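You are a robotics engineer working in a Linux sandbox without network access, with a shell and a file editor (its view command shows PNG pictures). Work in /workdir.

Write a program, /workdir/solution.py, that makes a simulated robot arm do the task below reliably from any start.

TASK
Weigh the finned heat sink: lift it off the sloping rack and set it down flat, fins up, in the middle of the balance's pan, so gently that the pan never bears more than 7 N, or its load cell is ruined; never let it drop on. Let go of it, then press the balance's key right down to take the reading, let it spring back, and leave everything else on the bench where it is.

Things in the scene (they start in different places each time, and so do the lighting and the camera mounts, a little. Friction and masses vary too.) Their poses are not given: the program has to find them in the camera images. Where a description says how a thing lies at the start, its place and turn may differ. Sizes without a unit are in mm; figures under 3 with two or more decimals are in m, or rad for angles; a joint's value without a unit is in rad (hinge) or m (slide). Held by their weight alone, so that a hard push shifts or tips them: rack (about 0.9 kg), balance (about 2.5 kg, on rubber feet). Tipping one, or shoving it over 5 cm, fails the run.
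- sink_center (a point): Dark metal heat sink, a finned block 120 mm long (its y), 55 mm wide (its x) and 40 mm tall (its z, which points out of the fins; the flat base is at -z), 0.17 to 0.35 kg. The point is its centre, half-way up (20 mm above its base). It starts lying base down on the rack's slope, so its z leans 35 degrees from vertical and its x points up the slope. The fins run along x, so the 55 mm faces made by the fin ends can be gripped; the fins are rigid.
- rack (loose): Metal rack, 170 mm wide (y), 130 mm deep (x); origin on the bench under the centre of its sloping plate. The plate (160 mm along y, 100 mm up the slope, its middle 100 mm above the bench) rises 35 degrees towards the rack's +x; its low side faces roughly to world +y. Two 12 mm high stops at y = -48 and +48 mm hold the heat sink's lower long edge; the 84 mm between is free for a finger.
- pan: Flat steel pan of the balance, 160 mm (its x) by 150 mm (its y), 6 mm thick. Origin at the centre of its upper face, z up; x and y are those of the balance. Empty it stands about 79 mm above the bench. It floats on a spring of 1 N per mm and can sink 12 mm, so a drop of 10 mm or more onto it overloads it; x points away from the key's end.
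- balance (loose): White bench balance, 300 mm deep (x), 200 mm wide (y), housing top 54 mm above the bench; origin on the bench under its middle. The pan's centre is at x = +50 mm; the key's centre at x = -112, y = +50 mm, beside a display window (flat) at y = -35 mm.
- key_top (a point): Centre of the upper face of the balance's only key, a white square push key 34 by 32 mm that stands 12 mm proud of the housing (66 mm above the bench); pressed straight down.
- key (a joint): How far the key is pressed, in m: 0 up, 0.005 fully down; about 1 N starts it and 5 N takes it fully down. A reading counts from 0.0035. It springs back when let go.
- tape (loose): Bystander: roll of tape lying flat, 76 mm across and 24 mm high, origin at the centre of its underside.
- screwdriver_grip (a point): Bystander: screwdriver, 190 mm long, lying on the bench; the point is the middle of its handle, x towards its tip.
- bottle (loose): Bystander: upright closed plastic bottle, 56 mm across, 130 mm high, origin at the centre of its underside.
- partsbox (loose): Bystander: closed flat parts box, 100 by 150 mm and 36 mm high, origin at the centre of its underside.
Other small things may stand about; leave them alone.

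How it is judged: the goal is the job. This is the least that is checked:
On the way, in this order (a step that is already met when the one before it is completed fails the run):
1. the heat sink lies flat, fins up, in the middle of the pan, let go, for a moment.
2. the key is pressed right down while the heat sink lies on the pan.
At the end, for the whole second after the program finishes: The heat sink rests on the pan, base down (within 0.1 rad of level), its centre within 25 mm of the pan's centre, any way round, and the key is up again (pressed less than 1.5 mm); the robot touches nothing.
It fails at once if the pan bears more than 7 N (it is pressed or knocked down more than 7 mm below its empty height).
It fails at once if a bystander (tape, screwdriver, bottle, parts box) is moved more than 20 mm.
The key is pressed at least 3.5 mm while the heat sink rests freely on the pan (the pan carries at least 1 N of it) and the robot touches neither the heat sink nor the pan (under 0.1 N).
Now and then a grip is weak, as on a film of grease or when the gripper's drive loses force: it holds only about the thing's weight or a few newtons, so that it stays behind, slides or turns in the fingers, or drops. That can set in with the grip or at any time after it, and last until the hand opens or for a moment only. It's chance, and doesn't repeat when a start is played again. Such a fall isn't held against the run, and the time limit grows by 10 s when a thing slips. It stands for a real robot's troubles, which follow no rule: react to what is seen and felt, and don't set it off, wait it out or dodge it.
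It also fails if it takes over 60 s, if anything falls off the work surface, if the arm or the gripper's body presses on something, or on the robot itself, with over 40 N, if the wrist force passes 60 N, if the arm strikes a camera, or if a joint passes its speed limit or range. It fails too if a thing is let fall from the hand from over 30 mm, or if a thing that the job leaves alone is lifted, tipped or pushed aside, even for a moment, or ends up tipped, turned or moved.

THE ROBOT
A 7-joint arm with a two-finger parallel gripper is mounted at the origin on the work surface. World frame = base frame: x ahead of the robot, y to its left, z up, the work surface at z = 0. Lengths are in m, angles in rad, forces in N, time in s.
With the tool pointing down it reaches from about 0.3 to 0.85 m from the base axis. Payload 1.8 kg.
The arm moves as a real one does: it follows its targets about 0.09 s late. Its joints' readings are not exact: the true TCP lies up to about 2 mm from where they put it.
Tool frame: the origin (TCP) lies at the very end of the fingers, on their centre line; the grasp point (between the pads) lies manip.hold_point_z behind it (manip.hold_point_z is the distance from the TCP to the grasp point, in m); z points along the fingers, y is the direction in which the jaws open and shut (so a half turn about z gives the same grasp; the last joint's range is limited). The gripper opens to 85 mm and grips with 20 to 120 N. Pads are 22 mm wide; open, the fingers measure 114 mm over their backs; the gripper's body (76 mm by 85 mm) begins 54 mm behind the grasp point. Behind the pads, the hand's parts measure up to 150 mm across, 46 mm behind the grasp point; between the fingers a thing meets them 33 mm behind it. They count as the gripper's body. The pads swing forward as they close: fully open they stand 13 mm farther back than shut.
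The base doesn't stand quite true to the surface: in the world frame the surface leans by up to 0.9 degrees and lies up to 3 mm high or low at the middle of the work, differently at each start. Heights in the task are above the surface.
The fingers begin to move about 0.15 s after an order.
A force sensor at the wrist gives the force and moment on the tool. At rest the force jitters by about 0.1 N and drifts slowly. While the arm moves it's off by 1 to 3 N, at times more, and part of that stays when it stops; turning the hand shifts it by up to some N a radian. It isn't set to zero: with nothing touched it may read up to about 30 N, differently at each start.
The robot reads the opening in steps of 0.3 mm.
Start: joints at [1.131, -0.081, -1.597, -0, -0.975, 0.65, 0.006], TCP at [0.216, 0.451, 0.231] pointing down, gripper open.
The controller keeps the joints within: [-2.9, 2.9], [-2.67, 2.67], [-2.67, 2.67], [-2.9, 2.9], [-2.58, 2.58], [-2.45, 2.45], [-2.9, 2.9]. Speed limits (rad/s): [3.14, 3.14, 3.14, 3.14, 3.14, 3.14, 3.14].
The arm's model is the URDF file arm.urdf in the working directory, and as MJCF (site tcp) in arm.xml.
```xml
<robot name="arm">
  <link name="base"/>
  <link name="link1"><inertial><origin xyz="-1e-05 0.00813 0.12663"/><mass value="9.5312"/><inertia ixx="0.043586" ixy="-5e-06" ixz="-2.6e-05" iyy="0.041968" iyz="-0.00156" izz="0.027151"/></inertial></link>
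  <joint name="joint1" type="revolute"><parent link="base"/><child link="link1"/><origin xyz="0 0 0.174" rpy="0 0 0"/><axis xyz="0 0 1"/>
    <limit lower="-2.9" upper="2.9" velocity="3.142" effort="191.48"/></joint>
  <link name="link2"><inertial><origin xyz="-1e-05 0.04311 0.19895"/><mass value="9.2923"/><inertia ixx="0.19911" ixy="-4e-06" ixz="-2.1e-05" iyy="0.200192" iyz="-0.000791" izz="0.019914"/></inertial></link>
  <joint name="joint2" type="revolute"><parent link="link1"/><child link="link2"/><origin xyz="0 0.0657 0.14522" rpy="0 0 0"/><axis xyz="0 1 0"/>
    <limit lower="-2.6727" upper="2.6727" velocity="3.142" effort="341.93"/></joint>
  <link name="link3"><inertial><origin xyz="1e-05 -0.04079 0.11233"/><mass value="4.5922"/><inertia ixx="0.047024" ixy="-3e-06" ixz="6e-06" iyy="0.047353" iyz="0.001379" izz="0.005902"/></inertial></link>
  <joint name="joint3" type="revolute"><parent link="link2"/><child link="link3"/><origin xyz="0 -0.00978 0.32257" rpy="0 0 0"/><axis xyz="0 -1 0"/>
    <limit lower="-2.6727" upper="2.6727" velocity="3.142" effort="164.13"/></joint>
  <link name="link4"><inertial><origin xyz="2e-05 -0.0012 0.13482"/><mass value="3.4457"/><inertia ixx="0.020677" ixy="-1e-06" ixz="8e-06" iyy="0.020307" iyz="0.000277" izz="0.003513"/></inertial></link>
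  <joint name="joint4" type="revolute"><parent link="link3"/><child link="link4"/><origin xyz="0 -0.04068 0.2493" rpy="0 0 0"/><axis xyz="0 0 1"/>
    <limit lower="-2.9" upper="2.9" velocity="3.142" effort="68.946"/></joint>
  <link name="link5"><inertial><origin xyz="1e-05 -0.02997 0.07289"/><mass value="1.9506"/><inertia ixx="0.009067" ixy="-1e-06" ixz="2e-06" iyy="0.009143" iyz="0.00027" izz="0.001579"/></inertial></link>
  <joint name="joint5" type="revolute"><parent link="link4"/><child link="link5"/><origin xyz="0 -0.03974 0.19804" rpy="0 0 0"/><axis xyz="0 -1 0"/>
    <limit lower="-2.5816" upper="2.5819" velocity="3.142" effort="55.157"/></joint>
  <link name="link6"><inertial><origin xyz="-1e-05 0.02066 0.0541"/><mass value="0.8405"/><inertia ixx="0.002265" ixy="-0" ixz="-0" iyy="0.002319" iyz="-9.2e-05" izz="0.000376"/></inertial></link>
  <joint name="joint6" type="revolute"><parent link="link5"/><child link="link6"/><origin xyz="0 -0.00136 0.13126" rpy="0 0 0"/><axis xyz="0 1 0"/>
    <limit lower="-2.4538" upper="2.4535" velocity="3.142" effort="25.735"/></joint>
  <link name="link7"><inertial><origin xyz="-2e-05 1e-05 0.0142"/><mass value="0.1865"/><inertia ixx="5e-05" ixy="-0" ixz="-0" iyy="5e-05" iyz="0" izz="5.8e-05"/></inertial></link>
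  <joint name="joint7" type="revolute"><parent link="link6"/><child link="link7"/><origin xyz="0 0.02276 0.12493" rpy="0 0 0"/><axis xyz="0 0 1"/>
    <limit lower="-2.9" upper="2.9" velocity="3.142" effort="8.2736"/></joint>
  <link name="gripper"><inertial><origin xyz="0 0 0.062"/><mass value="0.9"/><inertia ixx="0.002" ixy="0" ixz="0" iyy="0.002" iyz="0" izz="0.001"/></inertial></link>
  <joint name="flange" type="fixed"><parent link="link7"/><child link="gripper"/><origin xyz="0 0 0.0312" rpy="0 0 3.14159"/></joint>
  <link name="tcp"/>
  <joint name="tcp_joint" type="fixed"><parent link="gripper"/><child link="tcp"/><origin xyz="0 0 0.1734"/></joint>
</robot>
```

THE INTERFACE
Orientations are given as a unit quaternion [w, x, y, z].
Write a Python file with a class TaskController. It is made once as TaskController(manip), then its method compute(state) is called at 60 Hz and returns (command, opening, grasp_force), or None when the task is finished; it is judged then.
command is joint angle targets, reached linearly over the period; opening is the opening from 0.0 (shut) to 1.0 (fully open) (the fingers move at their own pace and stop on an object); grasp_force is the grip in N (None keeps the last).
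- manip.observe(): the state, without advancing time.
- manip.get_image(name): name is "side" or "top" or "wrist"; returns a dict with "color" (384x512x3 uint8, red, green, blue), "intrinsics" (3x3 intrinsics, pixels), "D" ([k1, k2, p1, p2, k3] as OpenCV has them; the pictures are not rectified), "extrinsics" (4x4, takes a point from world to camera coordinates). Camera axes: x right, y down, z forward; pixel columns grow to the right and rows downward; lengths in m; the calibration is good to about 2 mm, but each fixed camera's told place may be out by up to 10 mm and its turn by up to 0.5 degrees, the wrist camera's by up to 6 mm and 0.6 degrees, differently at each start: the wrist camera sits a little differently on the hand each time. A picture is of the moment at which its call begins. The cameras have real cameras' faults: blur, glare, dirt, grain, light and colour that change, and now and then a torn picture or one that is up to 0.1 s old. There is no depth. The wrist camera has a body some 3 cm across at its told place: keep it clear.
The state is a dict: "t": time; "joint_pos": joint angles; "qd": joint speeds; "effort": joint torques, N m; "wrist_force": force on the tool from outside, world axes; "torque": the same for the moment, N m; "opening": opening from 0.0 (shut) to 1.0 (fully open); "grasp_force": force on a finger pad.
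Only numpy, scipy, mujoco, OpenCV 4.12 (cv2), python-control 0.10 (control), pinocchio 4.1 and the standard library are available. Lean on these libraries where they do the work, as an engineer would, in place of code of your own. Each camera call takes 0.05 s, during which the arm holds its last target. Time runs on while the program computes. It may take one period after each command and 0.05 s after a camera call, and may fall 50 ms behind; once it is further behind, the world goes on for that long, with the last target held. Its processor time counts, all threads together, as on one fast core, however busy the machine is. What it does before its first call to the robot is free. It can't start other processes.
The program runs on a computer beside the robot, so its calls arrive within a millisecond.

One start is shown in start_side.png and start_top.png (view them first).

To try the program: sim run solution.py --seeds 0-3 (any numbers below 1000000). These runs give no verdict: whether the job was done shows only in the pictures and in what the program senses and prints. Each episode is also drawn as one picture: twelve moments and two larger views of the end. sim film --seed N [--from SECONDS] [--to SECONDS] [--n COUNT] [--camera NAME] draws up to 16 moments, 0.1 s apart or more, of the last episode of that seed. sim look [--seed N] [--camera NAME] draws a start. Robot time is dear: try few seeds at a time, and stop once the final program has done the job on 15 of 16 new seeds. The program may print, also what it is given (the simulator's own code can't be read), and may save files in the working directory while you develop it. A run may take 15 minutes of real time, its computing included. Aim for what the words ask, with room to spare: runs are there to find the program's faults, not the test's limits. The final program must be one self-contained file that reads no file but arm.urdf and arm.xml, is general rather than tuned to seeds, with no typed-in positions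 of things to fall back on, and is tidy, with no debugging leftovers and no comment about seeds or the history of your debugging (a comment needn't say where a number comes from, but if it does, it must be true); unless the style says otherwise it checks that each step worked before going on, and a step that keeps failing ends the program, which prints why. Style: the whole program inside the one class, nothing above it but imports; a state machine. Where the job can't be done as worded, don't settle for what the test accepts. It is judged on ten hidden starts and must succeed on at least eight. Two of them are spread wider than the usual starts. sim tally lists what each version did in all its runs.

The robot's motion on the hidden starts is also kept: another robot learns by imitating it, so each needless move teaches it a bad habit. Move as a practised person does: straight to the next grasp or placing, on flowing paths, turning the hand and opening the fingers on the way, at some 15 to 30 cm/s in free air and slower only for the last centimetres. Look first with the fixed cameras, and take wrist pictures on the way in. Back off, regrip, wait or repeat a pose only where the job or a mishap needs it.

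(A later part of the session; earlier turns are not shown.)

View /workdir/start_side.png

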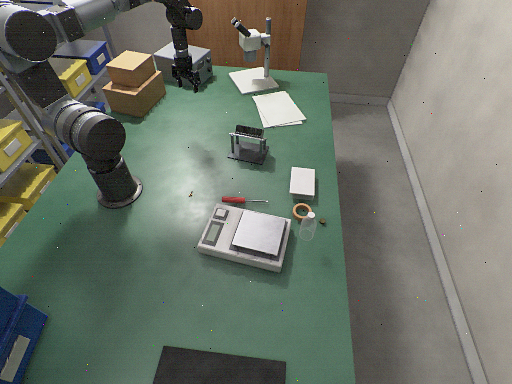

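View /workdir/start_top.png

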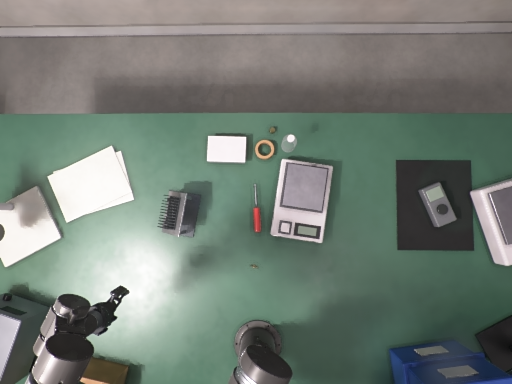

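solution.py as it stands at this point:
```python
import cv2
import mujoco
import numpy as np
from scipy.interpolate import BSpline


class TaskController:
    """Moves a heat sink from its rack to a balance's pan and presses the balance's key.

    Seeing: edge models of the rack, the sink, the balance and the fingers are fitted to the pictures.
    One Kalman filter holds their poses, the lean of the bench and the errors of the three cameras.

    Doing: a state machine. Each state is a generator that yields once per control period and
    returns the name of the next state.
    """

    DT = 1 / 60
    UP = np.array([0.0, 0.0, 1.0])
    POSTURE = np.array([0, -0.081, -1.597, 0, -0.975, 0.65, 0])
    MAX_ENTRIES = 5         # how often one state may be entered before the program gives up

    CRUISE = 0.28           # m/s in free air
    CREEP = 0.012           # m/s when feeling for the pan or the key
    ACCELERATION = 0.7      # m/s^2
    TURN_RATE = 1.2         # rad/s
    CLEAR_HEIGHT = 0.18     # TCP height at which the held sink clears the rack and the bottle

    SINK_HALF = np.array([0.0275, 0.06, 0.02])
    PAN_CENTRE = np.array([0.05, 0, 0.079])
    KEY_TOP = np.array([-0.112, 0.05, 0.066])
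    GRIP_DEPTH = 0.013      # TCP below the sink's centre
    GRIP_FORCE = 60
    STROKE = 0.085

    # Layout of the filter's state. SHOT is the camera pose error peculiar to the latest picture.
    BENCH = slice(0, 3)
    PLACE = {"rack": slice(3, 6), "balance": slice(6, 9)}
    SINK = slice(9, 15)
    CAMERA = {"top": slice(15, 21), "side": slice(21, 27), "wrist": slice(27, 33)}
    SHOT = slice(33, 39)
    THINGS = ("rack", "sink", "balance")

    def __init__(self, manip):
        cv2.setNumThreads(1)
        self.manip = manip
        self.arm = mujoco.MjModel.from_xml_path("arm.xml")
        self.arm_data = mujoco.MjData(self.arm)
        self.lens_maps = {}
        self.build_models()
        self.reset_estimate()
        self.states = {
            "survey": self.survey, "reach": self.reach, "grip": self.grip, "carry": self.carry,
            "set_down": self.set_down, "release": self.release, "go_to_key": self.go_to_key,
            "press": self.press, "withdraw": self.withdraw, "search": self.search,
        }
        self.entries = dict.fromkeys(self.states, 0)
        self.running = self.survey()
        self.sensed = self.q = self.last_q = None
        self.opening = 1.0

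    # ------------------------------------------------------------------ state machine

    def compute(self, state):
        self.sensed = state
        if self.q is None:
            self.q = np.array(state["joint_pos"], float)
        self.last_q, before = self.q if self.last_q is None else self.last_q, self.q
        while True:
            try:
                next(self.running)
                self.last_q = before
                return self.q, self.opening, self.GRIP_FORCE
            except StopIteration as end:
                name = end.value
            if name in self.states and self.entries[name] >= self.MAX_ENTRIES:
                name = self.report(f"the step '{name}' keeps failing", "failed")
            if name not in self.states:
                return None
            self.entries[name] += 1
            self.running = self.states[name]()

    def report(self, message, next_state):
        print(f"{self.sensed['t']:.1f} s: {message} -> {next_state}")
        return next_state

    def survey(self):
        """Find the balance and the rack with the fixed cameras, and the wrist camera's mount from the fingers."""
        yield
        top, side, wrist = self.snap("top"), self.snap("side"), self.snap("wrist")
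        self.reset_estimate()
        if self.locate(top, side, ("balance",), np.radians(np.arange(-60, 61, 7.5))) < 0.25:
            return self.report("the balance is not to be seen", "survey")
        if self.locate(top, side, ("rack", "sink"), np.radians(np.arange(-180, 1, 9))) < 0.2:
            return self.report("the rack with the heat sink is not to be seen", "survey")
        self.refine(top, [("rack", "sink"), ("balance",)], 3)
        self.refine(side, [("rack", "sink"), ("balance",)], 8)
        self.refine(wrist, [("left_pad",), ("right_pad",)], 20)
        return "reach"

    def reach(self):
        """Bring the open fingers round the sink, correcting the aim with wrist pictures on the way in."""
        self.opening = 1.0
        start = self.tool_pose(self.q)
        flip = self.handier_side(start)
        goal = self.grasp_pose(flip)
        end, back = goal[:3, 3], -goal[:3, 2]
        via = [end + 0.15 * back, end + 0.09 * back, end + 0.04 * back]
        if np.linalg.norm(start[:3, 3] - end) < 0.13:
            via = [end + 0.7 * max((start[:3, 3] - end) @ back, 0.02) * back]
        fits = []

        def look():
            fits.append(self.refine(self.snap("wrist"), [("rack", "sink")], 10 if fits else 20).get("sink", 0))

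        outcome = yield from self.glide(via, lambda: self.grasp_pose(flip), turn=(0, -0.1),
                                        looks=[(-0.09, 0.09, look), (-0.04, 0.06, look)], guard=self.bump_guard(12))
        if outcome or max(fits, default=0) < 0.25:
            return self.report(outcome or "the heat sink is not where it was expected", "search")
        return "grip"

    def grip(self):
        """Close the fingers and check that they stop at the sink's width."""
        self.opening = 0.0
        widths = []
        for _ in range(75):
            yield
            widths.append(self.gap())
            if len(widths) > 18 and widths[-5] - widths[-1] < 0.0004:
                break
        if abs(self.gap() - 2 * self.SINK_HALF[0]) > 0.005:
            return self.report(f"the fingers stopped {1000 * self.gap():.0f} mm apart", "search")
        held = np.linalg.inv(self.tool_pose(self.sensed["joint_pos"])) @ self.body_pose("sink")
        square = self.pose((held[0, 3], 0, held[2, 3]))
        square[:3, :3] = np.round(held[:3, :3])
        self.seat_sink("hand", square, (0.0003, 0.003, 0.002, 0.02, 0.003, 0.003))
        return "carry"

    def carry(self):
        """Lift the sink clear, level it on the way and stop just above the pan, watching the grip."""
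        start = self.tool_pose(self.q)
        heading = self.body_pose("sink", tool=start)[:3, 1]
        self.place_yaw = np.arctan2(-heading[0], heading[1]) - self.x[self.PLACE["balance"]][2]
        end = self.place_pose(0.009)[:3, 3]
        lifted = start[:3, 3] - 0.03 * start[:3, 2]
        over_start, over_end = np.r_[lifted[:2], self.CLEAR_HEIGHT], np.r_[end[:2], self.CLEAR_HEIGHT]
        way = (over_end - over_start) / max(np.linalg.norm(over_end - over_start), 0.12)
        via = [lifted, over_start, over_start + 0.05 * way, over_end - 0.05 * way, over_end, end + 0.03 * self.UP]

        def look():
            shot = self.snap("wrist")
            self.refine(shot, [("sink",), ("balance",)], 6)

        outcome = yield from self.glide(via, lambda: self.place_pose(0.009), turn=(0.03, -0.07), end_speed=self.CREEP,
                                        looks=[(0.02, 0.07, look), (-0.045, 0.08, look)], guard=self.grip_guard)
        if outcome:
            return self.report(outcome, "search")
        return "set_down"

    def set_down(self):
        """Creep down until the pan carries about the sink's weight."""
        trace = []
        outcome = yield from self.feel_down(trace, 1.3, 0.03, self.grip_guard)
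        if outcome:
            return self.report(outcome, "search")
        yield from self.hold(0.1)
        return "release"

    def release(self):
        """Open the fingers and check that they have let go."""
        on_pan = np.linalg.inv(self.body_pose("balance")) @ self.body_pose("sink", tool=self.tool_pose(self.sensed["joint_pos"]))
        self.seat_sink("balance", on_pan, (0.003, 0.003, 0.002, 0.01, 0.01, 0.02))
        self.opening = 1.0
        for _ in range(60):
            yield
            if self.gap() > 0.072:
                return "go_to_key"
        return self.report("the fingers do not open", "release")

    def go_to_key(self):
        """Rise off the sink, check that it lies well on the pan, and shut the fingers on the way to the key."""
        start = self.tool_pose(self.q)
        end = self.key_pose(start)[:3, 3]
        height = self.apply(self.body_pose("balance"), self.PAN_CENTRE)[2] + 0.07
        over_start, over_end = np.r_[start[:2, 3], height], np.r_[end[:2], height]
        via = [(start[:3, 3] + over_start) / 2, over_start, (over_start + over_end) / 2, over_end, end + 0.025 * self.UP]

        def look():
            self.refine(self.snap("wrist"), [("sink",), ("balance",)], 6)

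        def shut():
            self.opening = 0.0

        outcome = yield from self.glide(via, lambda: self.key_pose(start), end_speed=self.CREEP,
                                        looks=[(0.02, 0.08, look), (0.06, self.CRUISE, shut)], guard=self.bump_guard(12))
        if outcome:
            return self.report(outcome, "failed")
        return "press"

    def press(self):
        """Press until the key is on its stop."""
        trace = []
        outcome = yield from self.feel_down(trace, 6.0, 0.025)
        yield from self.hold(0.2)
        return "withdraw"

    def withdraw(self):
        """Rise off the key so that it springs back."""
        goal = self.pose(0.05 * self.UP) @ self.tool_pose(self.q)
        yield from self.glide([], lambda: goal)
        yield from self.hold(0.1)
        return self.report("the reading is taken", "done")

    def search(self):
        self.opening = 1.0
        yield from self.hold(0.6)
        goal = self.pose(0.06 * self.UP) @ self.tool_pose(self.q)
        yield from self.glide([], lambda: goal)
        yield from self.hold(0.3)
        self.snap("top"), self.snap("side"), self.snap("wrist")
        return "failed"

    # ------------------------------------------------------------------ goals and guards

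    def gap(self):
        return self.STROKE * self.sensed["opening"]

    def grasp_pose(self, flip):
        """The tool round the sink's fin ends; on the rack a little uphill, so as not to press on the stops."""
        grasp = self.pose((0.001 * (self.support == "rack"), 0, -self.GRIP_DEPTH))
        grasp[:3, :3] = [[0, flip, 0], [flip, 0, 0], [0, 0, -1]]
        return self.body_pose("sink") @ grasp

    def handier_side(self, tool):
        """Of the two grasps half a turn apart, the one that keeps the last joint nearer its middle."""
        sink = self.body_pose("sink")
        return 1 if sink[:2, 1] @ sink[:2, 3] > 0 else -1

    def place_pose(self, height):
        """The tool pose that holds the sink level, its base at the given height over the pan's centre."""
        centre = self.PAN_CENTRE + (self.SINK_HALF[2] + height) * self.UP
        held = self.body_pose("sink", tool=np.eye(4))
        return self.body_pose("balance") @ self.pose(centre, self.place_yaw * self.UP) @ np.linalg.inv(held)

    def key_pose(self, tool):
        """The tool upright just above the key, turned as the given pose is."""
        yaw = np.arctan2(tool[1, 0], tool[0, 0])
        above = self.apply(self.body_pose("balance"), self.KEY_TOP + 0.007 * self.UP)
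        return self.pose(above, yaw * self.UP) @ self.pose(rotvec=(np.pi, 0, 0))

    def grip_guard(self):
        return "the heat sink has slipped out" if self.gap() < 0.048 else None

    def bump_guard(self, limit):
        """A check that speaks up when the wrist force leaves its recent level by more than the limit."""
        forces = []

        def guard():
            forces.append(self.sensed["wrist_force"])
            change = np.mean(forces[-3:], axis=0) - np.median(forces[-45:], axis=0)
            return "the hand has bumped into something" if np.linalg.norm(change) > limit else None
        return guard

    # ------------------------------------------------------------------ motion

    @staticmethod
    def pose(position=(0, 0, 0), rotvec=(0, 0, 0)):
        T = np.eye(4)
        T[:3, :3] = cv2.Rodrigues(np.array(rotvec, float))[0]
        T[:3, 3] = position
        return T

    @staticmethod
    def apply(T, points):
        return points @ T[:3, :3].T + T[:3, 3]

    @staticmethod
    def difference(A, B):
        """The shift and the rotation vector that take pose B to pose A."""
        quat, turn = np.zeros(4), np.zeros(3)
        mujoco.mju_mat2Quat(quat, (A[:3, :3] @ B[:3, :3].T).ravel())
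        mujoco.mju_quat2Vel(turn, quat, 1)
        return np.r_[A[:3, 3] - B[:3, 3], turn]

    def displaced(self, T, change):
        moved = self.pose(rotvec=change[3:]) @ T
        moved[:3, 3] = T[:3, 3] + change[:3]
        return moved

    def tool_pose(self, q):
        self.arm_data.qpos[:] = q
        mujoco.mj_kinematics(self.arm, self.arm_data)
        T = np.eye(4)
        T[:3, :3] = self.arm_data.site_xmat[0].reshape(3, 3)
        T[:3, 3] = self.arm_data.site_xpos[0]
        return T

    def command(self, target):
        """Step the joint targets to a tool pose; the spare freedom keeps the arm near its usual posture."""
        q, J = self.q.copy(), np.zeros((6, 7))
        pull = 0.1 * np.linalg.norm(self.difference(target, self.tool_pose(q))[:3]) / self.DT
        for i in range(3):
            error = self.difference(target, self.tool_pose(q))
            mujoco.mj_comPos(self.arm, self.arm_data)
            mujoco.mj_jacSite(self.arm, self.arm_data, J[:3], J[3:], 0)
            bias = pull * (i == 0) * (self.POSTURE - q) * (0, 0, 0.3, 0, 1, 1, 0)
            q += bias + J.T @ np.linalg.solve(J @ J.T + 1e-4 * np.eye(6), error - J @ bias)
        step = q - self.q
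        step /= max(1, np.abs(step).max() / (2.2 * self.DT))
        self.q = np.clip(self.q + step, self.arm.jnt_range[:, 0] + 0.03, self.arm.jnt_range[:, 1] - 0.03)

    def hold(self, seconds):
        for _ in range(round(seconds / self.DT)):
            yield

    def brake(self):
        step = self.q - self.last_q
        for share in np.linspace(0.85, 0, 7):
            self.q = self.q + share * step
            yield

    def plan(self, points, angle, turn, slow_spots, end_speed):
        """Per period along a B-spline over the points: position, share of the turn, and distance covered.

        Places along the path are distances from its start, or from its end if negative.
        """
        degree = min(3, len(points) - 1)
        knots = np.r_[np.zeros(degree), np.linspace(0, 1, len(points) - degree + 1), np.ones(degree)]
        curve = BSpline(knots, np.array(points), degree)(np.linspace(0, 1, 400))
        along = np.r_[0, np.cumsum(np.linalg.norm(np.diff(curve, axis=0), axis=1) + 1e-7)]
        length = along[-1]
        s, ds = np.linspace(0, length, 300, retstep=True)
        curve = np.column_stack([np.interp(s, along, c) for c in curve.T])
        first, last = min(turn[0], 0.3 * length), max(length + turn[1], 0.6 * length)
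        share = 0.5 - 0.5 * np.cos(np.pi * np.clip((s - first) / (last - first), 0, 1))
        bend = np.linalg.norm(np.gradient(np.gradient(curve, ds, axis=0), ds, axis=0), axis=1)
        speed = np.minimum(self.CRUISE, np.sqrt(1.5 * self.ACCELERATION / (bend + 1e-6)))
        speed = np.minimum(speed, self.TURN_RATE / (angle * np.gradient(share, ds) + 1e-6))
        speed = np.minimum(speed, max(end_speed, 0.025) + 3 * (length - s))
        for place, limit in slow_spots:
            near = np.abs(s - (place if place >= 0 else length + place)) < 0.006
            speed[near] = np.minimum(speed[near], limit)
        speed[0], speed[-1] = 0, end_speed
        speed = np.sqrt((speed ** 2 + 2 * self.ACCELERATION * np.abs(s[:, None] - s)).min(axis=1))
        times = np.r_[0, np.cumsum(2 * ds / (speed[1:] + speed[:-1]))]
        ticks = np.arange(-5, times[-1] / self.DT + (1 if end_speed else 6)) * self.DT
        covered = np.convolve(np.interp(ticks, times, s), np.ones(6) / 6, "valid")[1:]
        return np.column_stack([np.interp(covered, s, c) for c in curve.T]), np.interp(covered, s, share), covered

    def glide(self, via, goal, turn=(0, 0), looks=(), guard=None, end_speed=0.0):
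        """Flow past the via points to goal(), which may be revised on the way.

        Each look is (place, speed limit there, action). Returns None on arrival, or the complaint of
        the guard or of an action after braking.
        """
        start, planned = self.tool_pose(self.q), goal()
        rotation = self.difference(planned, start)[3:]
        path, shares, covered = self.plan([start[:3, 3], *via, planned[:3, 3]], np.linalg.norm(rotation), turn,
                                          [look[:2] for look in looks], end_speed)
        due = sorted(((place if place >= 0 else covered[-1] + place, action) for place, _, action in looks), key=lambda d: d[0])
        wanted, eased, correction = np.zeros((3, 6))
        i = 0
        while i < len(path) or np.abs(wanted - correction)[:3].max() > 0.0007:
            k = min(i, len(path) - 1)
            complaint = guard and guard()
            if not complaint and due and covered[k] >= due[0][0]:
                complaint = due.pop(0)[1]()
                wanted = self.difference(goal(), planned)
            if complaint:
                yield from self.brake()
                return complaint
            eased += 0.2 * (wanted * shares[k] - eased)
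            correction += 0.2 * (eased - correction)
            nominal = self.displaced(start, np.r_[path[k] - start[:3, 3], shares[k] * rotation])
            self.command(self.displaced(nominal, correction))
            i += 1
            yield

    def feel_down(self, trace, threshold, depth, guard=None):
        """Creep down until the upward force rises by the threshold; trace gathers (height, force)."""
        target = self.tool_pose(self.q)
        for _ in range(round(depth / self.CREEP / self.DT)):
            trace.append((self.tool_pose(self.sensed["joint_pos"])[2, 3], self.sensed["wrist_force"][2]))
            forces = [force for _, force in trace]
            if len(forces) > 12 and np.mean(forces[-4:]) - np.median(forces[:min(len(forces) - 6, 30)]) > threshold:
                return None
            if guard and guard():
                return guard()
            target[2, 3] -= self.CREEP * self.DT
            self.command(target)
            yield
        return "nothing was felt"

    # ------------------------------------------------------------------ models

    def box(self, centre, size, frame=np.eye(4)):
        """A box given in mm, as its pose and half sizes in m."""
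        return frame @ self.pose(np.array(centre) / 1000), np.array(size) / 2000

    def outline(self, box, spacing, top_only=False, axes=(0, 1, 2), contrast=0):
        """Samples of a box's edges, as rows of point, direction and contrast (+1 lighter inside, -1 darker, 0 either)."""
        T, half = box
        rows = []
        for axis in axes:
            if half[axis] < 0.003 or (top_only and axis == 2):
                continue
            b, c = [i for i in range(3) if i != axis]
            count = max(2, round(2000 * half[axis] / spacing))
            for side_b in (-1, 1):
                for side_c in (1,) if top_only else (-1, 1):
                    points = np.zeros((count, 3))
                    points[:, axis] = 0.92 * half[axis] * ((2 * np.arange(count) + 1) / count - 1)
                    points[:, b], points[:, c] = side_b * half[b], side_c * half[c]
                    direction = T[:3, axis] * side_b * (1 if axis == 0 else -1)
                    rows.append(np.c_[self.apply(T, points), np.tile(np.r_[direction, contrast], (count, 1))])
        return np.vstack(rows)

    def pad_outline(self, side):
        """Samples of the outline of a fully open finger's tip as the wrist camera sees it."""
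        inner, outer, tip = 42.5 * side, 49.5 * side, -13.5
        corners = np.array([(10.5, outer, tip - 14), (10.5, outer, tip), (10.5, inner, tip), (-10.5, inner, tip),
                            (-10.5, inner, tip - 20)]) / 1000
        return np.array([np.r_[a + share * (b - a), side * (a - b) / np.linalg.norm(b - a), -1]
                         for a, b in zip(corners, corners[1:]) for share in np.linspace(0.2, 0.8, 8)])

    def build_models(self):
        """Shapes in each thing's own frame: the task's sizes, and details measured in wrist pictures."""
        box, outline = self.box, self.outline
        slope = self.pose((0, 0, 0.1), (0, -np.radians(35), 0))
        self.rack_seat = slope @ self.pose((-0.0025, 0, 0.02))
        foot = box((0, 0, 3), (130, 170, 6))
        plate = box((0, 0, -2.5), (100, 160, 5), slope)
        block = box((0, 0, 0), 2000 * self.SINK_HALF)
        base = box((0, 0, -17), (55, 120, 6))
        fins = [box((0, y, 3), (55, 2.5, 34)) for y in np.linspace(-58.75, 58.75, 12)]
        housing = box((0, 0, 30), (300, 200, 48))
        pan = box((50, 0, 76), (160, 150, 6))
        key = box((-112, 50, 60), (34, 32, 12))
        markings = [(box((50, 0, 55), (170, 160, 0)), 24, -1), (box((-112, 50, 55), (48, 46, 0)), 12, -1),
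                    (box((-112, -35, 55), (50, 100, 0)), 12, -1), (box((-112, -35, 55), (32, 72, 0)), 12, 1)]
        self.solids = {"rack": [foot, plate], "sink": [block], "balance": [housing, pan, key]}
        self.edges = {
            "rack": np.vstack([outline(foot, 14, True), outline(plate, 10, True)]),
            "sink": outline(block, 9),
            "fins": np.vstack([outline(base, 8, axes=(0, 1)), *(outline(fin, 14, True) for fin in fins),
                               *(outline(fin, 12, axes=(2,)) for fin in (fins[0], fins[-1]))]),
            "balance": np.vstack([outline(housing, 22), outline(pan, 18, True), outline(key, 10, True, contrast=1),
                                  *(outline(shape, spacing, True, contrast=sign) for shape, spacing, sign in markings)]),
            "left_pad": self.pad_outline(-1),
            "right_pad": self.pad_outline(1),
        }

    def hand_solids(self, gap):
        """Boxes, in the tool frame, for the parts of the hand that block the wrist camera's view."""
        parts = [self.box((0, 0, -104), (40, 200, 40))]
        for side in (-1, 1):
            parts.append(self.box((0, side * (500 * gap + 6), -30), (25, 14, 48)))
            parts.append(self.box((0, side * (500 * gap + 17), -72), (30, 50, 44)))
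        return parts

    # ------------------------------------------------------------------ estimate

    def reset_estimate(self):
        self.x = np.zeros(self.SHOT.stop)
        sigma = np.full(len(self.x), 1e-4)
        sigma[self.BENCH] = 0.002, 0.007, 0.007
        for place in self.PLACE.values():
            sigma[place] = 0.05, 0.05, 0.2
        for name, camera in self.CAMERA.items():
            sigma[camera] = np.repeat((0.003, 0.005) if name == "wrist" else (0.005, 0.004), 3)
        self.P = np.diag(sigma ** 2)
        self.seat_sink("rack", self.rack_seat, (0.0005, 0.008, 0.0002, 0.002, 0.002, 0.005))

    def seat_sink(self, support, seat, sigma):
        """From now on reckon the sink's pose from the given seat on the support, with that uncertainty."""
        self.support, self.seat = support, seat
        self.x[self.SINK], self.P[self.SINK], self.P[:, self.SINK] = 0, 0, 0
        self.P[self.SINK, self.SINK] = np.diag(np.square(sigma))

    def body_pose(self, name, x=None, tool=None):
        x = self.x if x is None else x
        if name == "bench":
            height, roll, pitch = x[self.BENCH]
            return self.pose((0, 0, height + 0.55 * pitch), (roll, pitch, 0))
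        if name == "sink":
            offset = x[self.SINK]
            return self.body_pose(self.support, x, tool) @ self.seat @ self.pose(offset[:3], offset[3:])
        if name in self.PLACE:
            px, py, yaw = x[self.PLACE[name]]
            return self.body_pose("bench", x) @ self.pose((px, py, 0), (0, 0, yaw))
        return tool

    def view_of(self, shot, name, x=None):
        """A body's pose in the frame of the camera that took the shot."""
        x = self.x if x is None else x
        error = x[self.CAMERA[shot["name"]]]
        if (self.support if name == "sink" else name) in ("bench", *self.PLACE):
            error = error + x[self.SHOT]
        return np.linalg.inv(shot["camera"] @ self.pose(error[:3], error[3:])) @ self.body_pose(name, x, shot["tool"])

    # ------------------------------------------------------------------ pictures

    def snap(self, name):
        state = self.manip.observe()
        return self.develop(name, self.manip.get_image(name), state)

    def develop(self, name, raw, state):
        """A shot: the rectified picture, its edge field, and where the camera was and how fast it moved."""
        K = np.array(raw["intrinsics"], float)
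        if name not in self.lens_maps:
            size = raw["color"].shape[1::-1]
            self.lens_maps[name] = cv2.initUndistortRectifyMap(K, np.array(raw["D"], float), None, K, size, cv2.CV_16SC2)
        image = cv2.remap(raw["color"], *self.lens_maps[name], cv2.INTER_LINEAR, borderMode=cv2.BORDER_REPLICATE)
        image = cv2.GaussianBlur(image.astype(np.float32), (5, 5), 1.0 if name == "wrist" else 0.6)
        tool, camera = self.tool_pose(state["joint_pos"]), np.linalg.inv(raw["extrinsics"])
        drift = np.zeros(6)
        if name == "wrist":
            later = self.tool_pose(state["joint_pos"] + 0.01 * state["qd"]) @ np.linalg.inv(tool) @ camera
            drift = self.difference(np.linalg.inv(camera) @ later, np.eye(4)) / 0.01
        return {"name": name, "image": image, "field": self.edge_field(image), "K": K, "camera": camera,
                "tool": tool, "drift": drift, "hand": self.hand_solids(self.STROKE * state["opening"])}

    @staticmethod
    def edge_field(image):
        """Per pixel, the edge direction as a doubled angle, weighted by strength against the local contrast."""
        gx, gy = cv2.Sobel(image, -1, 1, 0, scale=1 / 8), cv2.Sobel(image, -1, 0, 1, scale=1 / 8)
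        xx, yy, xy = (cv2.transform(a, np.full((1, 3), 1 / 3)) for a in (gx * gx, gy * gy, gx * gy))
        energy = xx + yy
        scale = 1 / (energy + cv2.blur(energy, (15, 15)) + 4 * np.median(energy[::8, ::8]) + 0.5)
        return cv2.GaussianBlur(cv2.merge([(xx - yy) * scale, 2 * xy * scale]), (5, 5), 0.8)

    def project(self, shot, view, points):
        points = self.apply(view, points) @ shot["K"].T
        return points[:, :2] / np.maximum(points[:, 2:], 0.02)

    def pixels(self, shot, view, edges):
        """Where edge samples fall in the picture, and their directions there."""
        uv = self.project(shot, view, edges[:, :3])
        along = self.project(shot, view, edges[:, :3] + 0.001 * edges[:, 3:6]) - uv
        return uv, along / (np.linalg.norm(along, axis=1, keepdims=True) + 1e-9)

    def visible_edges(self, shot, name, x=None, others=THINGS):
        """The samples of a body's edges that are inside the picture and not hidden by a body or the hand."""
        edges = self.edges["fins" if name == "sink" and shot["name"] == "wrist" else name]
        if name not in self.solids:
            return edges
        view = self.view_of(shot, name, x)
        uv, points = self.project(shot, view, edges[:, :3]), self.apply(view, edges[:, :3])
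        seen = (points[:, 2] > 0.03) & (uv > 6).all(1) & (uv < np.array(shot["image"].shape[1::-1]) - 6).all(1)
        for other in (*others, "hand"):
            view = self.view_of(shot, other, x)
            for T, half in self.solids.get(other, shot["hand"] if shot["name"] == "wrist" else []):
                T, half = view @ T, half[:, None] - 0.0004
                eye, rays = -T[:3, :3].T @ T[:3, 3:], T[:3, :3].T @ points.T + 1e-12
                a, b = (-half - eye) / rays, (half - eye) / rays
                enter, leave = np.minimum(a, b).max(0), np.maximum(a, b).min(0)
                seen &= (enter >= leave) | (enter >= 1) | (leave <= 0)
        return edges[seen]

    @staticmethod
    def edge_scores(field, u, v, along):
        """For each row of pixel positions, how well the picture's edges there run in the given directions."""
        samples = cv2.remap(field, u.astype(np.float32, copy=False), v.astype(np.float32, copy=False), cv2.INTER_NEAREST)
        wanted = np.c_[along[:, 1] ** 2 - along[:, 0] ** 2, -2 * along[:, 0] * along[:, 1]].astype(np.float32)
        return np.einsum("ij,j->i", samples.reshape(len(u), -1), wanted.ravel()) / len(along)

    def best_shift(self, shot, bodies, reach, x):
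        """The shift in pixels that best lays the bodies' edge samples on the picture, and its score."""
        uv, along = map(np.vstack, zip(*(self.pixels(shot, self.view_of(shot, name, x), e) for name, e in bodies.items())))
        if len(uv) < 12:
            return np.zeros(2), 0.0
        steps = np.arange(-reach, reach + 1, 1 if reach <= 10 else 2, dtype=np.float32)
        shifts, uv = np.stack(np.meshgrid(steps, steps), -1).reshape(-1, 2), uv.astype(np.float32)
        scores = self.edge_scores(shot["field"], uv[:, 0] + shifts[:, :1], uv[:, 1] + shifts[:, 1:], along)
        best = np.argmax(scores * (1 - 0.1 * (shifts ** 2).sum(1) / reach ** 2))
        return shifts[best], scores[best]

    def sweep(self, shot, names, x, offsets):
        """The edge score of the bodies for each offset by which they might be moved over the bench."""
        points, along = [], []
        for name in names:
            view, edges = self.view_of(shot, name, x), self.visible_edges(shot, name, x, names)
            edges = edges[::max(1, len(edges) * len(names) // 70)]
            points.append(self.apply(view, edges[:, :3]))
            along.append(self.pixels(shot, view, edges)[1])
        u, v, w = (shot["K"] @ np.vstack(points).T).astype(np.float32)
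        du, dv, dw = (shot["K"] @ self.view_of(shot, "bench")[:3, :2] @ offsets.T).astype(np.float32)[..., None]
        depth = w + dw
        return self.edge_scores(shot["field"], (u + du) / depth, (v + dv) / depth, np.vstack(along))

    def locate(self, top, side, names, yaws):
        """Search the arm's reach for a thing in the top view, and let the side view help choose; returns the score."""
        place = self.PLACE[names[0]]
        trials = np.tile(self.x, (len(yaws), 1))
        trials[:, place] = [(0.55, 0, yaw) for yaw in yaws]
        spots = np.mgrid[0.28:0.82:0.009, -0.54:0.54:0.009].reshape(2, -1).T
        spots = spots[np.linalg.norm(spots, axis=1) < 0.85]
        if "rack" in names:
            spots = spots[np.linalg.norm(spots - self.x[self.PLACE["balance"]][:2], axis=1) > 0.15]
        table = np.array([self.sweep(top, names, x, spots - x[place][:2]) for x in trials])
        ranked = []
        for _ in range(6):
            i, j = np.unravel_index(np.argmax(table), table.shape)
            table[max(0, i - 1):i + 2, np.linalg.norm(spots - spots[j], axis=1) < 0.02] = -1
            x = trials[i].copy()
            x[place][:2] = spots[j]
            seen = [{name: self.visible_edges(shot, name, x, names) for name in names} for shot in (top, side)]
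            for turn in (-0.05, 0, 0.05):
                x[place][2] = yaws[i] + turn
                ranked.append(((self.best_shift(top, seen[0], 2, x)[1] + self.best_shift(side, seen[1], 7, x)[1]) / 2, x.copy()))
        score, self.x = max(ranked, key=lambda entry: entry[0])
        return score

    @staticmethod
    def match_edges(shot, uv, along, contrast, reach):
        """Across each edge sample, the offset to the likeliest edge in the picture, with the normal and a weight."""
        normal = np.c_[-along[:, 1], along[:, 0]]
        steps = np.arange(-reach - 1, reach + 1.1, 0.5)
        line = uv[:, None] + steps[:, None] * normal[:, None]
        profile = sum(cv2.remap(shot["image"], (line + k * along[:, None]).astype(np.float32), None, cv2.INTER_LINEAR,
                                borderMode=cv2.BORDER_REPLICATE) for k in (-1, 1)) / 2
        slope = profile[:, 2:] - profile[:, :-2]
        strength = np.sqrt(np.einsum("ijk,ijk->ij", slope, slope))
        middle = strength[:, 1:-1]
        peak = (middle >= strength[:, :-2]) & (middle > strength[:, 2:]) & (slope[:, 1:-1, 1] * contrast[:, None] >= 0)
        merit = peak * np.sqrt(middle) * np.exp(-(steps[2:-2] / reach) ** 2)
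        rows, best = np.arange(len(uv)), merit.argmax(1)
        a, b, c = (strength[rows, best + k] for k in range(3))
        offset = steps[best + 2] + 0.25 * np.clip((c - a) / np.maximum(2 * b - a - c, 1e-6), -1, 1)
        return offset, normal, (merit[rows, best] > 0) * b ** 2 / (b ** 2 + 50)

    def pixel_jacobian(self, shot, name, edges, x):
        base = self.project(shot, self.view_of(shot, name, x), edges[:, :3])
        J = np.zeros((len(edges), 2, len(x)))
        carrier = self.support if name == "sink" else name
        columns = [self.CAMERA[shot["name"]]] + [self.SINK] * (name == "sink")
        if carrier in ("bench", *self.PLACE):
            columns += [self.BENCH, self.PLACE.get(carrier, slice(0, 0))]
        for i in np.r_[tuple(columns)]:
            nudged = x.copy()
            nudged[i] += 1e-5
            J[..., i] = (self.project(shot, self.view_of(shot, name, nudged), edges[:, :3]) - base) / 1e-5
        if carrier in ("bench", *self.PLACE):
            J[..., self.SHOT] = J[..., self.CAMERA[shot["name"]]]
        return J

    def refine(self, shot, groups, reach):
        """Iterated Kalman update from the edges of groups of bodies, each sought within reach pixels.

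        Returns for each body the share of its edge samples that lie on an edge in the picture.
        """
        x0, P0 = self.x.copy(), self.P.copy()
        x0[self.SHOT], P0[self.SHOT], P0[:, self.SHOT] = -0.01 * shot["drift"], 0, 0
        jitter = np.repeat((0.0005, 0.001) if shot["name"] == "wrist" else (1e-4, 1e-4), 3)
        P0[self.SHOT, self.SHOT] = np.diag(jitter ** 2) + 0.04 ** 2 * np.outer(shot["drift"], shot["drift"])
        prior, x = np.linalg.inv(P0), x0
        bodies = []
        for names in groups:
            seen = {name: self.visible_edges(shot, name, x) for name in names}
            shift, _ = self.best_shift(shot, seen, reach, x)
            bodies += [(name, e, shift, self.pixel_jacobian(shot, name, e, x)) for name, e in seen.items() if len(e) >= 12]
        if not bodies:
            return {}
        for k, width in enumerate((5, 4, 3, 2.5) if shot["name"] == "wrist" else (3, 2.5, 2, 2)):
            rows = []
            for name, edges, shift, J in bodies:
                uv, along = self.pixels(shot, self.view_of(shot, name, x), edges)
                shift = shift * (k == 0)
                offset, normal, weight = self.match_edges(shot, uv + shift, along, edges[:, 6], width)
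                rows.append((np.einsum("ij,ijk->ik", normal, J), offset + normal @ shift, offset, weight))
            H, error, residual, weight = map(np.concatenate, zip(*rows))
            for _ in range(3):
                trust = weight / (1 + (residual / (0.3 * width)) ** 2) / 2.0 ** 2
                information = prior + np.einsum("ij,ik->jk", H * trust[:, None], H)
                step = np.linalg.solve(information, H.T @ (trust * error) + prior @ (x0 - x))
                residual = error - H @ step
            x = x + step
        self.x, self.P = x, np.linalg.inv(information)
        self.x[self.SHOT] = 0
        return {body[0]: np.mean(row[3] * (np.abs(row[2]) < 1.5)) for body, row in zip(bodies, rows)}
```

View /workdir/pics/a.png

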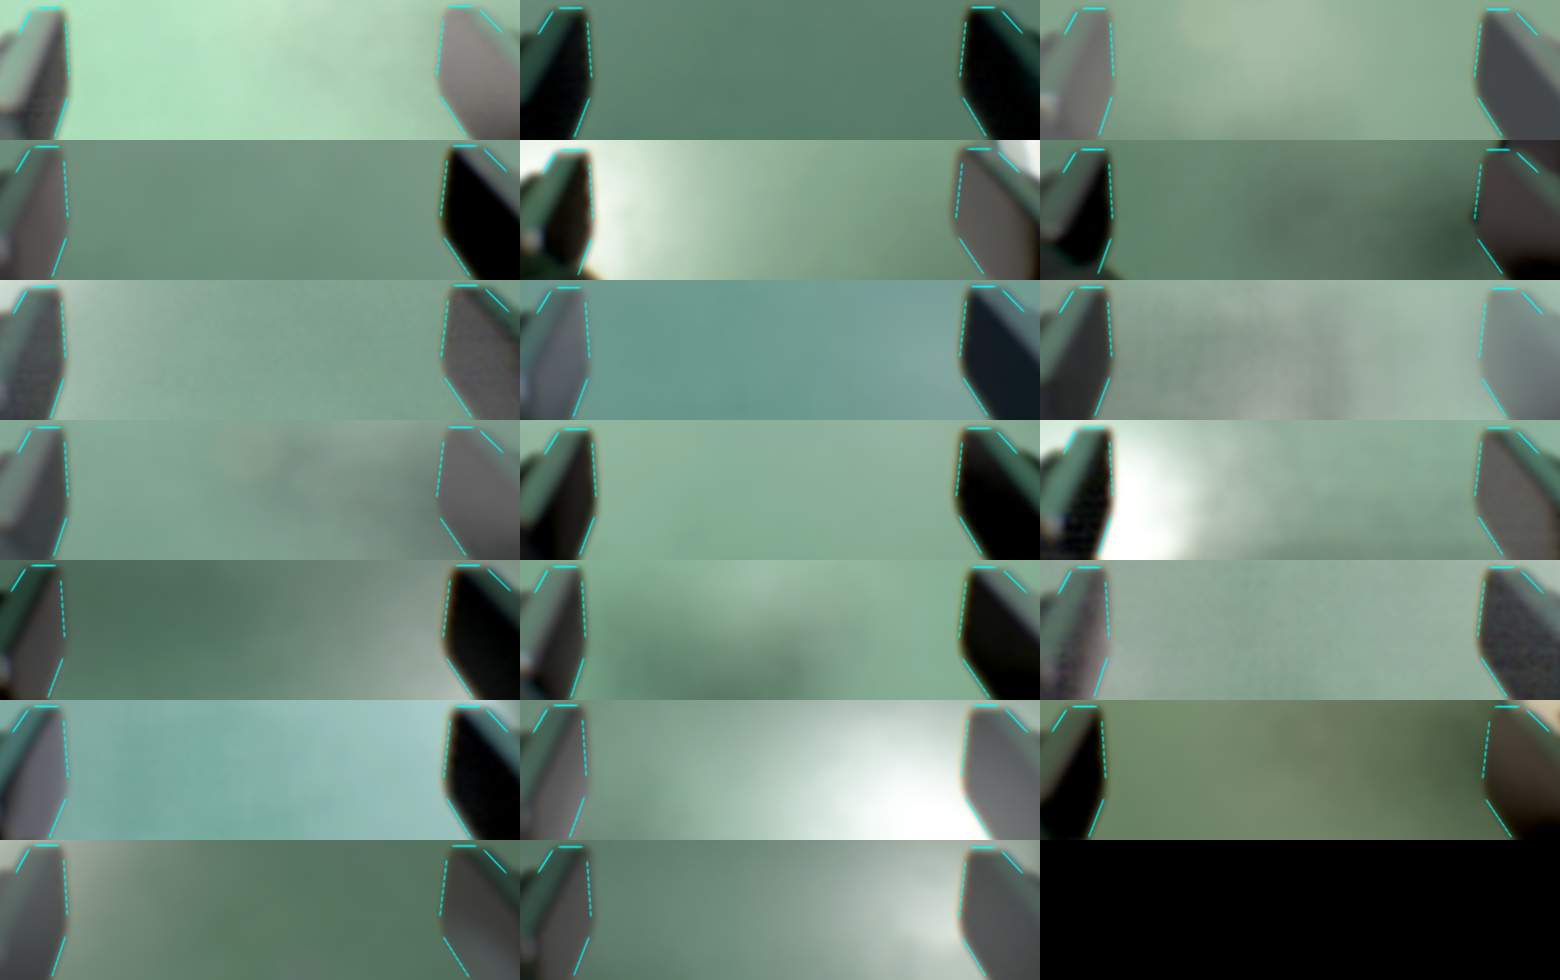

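```bash
cd /workdir; python - <<'E'
s=open('solution.py').read()
s=s.replace("42.5 * side, 49.5 * side, -13.5","42.8 * side, 49.5 * side, -13.5").replace("(10.5, outer, tip - 14), (10.5, outer, tip), (10.5, inner, tip), (-10.5, inner, tip),","(9.8, outer, tip - 14), (9.8, outer, tip), (9.8, inner, tip), (-10.5, inner, tip),")
open('solution.py','w').write(s)
E
cat > dev/kin.py <<'E'
import sys; sys.path[:0]=['.']
from solution import *
np.set_printoptions(precision=2,suppress=True,linewidth=200)
rng=np.random.default_rng(0)
class C(TaskController):
    def snap(s,n): return None
    def refine(s,*a): return {'sink':1,'balance':1}
    def command(s,T):
        super().command(T); s.err=max(s.err,np.linalg.norm(s.difference(T,s.tool_pose(s.q))[:3]))
    def check_hold(s,*a): return None
    def check_on_pan(s,*a): return None
g=np.array(np.meshgrid(*[np.linspace(-1,1,n) for n in (5,9,3)])).reshape(3,-1).T
def sd(p,T,h):
    d=np.abs((p-T[:3,3])@T[:3,:3])-h; return (np.linalg.norm(np.maximum(d,0),axis=1)+np.minimum(d.max(1),0)).min()
for k in range(40):
    c=C(None); c.err=0; sg=rng.choice([-1,1])
    c.x[3:6]=rng.uniform(.36,.68),sg*rng.uniform(.08,.4),np.radians(rng.uniform(-160,-50)); c.x[6:9]=rng.uniform(.42,.66),-sg*rng.uniform(.12,.34),rng.uniform(-.3,.3)
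    c.q=np.array([1.131,-0.081,-1.597,0,-0.975,0.65,0.006]); Q=[]; c.last_q=c.q; cl=1; cl2=1;ts=[]
    for name in ['reach','grip','carry','release','go_to_key']:
        c.sensed={'joint_pos':c.q,'wrist_force':np.zeros(3),'opening':1 if name=='release' else .647,'t':0,'grasp_force':60}
        c.snap=lambda n:None
        p0=c.tool_pose(c.q)[:3,3]
        for _ in c.states[name]():
            Q.append(c.q.copy()); c.sensed['joint_pos']=c.q; T=c.tool_pose(c.q)
            if name=='carry' and np.linalg.norm(T[:3,3]-p0)>.02:
                p=c.apply(c.body_pose('sink',tool=T),g*c.SINK_HALF); B,h=c.solids['rack'][1]
                cl=min(cl,sd(p,c.body_pose('rack')@B,h))
            if name=='go_to_key' and np.linalg.norm((T[:3,3]-p0)[:2])>.008:
                cl2=min(cl2,T[2,3]-.128) if np.linalg.norm((T[:3,3]-p0)[:2])<.11 else cl2
        ts.append(len(Q)/60)
    Q=np.array(Q); print(c.x[3:8],'err %.1f v %.2f clr %.0f %.0f'%(c.err*1e3,np.abs(np.diff(Q,axis=0)).max()*60,cl*1e3,cl2*1e3),np.abs(Q).max(0),np.array(ts))
E
OMP_NUM_THREADS=1 python dev/kin.py
```

```text
[ 0.45  0.09 -2.76  0.62 -0.32] err 0.0 v 0.97 clr 21 11 [1.13 0.71 1.62 0.14 1.13 1.14 1.46] [3.88 4.2  7.53 7.55 9.43]
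[ 0.59  0.25 -1.    0.62 -0.12] err 0.0 v 1.02 clr 21 11 [1.13 0.51 1.77 0.6  0.98 0.76 0.76] [2.97 3.28 6.35 6.37 8.25]
[ 0.59  0.14 -1.14  0.55 -0.19] err 0.0 v 1.16 clr 20 11 [1.13 0.38 1.91 0.6  0.99 0.72 0.73] [3.2  3.52 6.43 6.45 8.33]
[ 0.37 -0.12 -1.51  0.58  0.26] err 0.0 v 0.71 clr 21 11 [1.13 0.5  2.25 0.58 1.13 0.73 0.53] [3.55 3.87 7.08 7.1  8.98]
[ 0.67 -0.3  -1.54  0.59  0.21] err 0.0 v 0.57 clr 20 11 [1.13 0.57 1.76 0.64 1.03 0.66 0.5 ] [ 4.58  4.9   8.27  8.28 10.17]
[ 0.59  0.25 -2.2   0.54 -0.32] err 0.0 v 1.49 clr 20 11 [1.13 1.28 1.75 0.29 1.13 1.77 1.11] [3.53 3.85 7.57 7.58 9.47]
[ 0.54  0.18 -1.65  0.5  -0.21] err 0.0 v 0.95 clr 20 10 [1.13 0.65 2.01 0.44 1.05 1.01 0.75] [3.13 3.45 6.55 6.57 8.45]
[ 0.43 -0.28 -2.63  0.62  0.29] err 0.0 v 0.63 clr 20 11 [1.13 0.68 1.77 0.4  1.09 0.97 1.67] [ 4.4   4.72  8.52  8.53 10.42]
[ 0.38  0.19 -2.5   0.53 -0.3 ] err 0.0 v 0.93 clr 21 10 [1.13 0.55 1.83 0.17 1.14 1.1  1.46] [3.58 3.9  7.48 7.5  9.38]
[ 0.38  0.21 -2.41  0.44 -0.25] err 0.0 v 0.95 clr 20 11 [1.13 0.57 2.12 0.17 1.15 1.11 1.43] [3.45 3.77 7.18 7.2  9.08]
[ 0.42  0.38 -2.09  0.45 -0.26] err 0.0 v 1.16 clr 21 11 [1.13 1.02 2.07 0.2  1.18 1.46 1.33] [3.22 3.53 7.52 7.53 9.42]
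[ 0.5   0.39 -1.83  0.52 -0.26] err 0.0 v 1.68 clr 21 11 [1.13 1.17 1.88 0.32 1.15 1.57 1.03] [3.1  3.42 7.42 7.43 9.32]
[ 0.51  0.32 -1.84  0.55 -0.29] err 0.0 v 1.29 clr 21 11 [1.13 0.99 1.79 0.34 1.12 1.34 1.  ] [3.12 3.43 7.42 7.43 9.32]
[ 0.6   0.31 -1.    0.45 -0.28] err 0.0 v 0.95 clr 20 11 [1.13 0.61 2.03 0.59 0.99 0.82 1.23] [2.93 3.25 7.07 7.08 8.97]
[ 0.36  0.36 -0.91  0.65 -0.15] err 0.0 v 1.10 clr 21 10 [1.3  0.62 1.75 0.51 1.01 0.8  0.91] [2.27 2.58 6.48 6.5  8.38]
[ 0.64  0.34 -1.87  0.48 -0.3 ] err 50.0 v 2.20 clr 21 11 [1.13 1.48 1.94 0.41 1.08 2.16 0.88] [3.38 3.7  7.73 7.75 9.63]
[ 0.53  0.22 -1.01  0.43 -0.28] err 0.0 v 1.13 clr 21 10 [1.13 0.32 2.1  0.59 1.   0.73 1.21] [2.85 3.17 6.7  6.72 8.6 ]
[ 0.37 -0.31 -2.76  0.6   0.23] err 0.0 v 0.83 clr 21 11 [1.13 0.57 1.81 0.39 1.12 0.94 1.68] [ 4.47  4.78  8.63  8.65 10.53]
[ 0.63 -0.1  -2.13  0.52  0.33] err 0.0 v 0.73 clr 21 11 [1.13 0.85 1.64 0.47 1.05 1.09 1.31] [4.03 4.35 7.53 7.55 9.43]
[ 0.44 -0.16 -1.09  0.47  0.15] err 0.0 v 0.84 clr 20 11 [1.13 0.63 2.35 0.65 1.11 0.66 0.27] [3.73 4.05 6.77 6.78 8.67]
[ 0.54  0.34 -1.72  0.49 -0.21] err 0.0 v 1.43 clr 20 11 [1.13 1.05 2.04 0.39 1.13 1.38 0.89] [3.08 3.4  7.1  7.12 9.  ]
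[ 0.56  0.39 -2.08  0.55 -0.25] err 33.8 v 2.20 clr 21 11 [1.13 1.45 1.82 0.26 1.09 2.25 1.18] [3.38 3.7  7.68 7.7  9.58]
[ 0.49  0.37 -2.71  0.62 -0.21] err 0.0 v 1.89 clr 20 11 [1.13 1.26 1.68 0.17 1.13 1.79 2.35] [2.98 3.3  7.13 7.15 9.03]
[ 0.36 -0.2  -2.64  0.58  0.18] err 0.0 v 0.74 clr 21 11 [1.13 0.45 1.76 0.35 1.11 0.92 1.52] [4.15 4.47 7.73 7.75 9.63]
[ 0.4   0.36 -2.68  0.51 -0.21] err 0.0 v 1.74 clr 20 11 [1.13 0.9  1.98 0.18 1.16 1.35 2.42] [2.82 3.13 6.93 6.95 8.83]
[ 0.67  0.33 -2.2   0.48 -0.31] err 124.6 v 2.20 clr 17 10 [1.13 1.51 1.9  0.29 1.02 2.4  1.41] [3.65 3.97 7.95 7.97 9.87]
[ 0.47 -0.4  -2.19  0.46  0.31] err 0.0 v 0.59 clr 20 11 [1.13 0.46 1.86 0.58 1.09 0.79 1.4 ] [ 4.68  5.    9.2   9.22 11.1 ]
[ 0.57  0.39 -1.02  0.6  -0.31] err 0.0 v 0.95 clr 20 11 [1.13 0.75 1.61 0.56 0.99 0.94 1.01] [2.82 3.13 7.42 7.43 9.32]
[ 0.57  0.31 -2.47  0.51 -0.32] err 19.6 v 2.20 clr 21 11 [1.13 1.43 1.82 0.17 1.09 2.32 1.42] [3.7  4.02 7.98 8.   9.88]
[ 0.55 -0.14 -1.78  0.55  0.14] err 0.0 v 0.78 clr 21 11 [1.13 0.36 1.93 0.56 1.04 0.79 0.57] [3.9  4.22 6.88 6.9  8.78]
[ 0.36 -0.33 -0.91  0.56  0.19] err 0.0 v 1.58 clr 20 11 [1.13 1.34 2.57 0.53 1.29 0.73 1.08] [ 4.28  4.6   8.27  8.28 10.17]
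[ 0.58  0.14 -1.68  0.56 -0.33] err 0.0 v 0.92 clr 21 11 [1.13 0.67 1.67 0.47 1.03 1.   0.71] [3.27 3.58 7.08 7.1  8.98]
[ 0.6   0.14 -2.05  0.44 -0.28] err 0.0 v 1.00 clr 21 11 [1.13 0.97 2.09 0.38 1.12 1.27 0.9 ] [3.53 3.85 7.18 7.2  9.08]
[ 0.49 -0.36 -1.89  0.64  0.29] err 0.0 v 0.90 clr 21 11 [1.13 0.75 1.88 0.63 1.09 0.8  0.86] [ 4.52  4.83  8.9   8.92 10.8 ]
[ 0.38 -0.1  -1.12  0.57  0.23] err 0.0 v 0.85 clr 21 10 [1.13 0.7  2.45 0.63 1.15 0.74 0.3 ] [3.5  3.82 6.88 6.9  8.78]
[ 0.58 -0.18 -1.43  0.53  0.23] err 0.0 v 0.69 clr 20 10 [1.13 0.38 1.83 0.65 1.04 0.66 0.43] [4.   4.32 7.43 7.45 9.33]
[ 0.55 -0.14 -1.24  0.54  0.34] err 0.0 v 0.56 clr 21 11 [1.13 0.5  1.95 0.66 1.05 0.71 0.43] [3.85 4.17 7.47 7.48 9.37]
[ 0.67 -0.34 -1.87  0.62  0.25] err 0.0 v 0.79 clr 20 11 [1.13 0.78 1.74 0.6  1.03 0.84 0.83] [ 4.75  5.07  8.8   8.82 10.7 ]
[ 0.38 -0.35 -2.06  0.5   0.34] err 0.0 v 0.61 clr 20 10 [1.13 0.44 1.93 0.6  1.13 0.74 1.27] [ 4.38  4.7   8.85  8.87 10.75]
[ 0.52  0.22 -1.11  0.44 -0.28] err 0.0 v 1.13 clr 21 11 [1.13 0.33 2.07 0.57 1.   0.77 1.11] [2.8  3.12 6.6  6.62 8.5 ]
```

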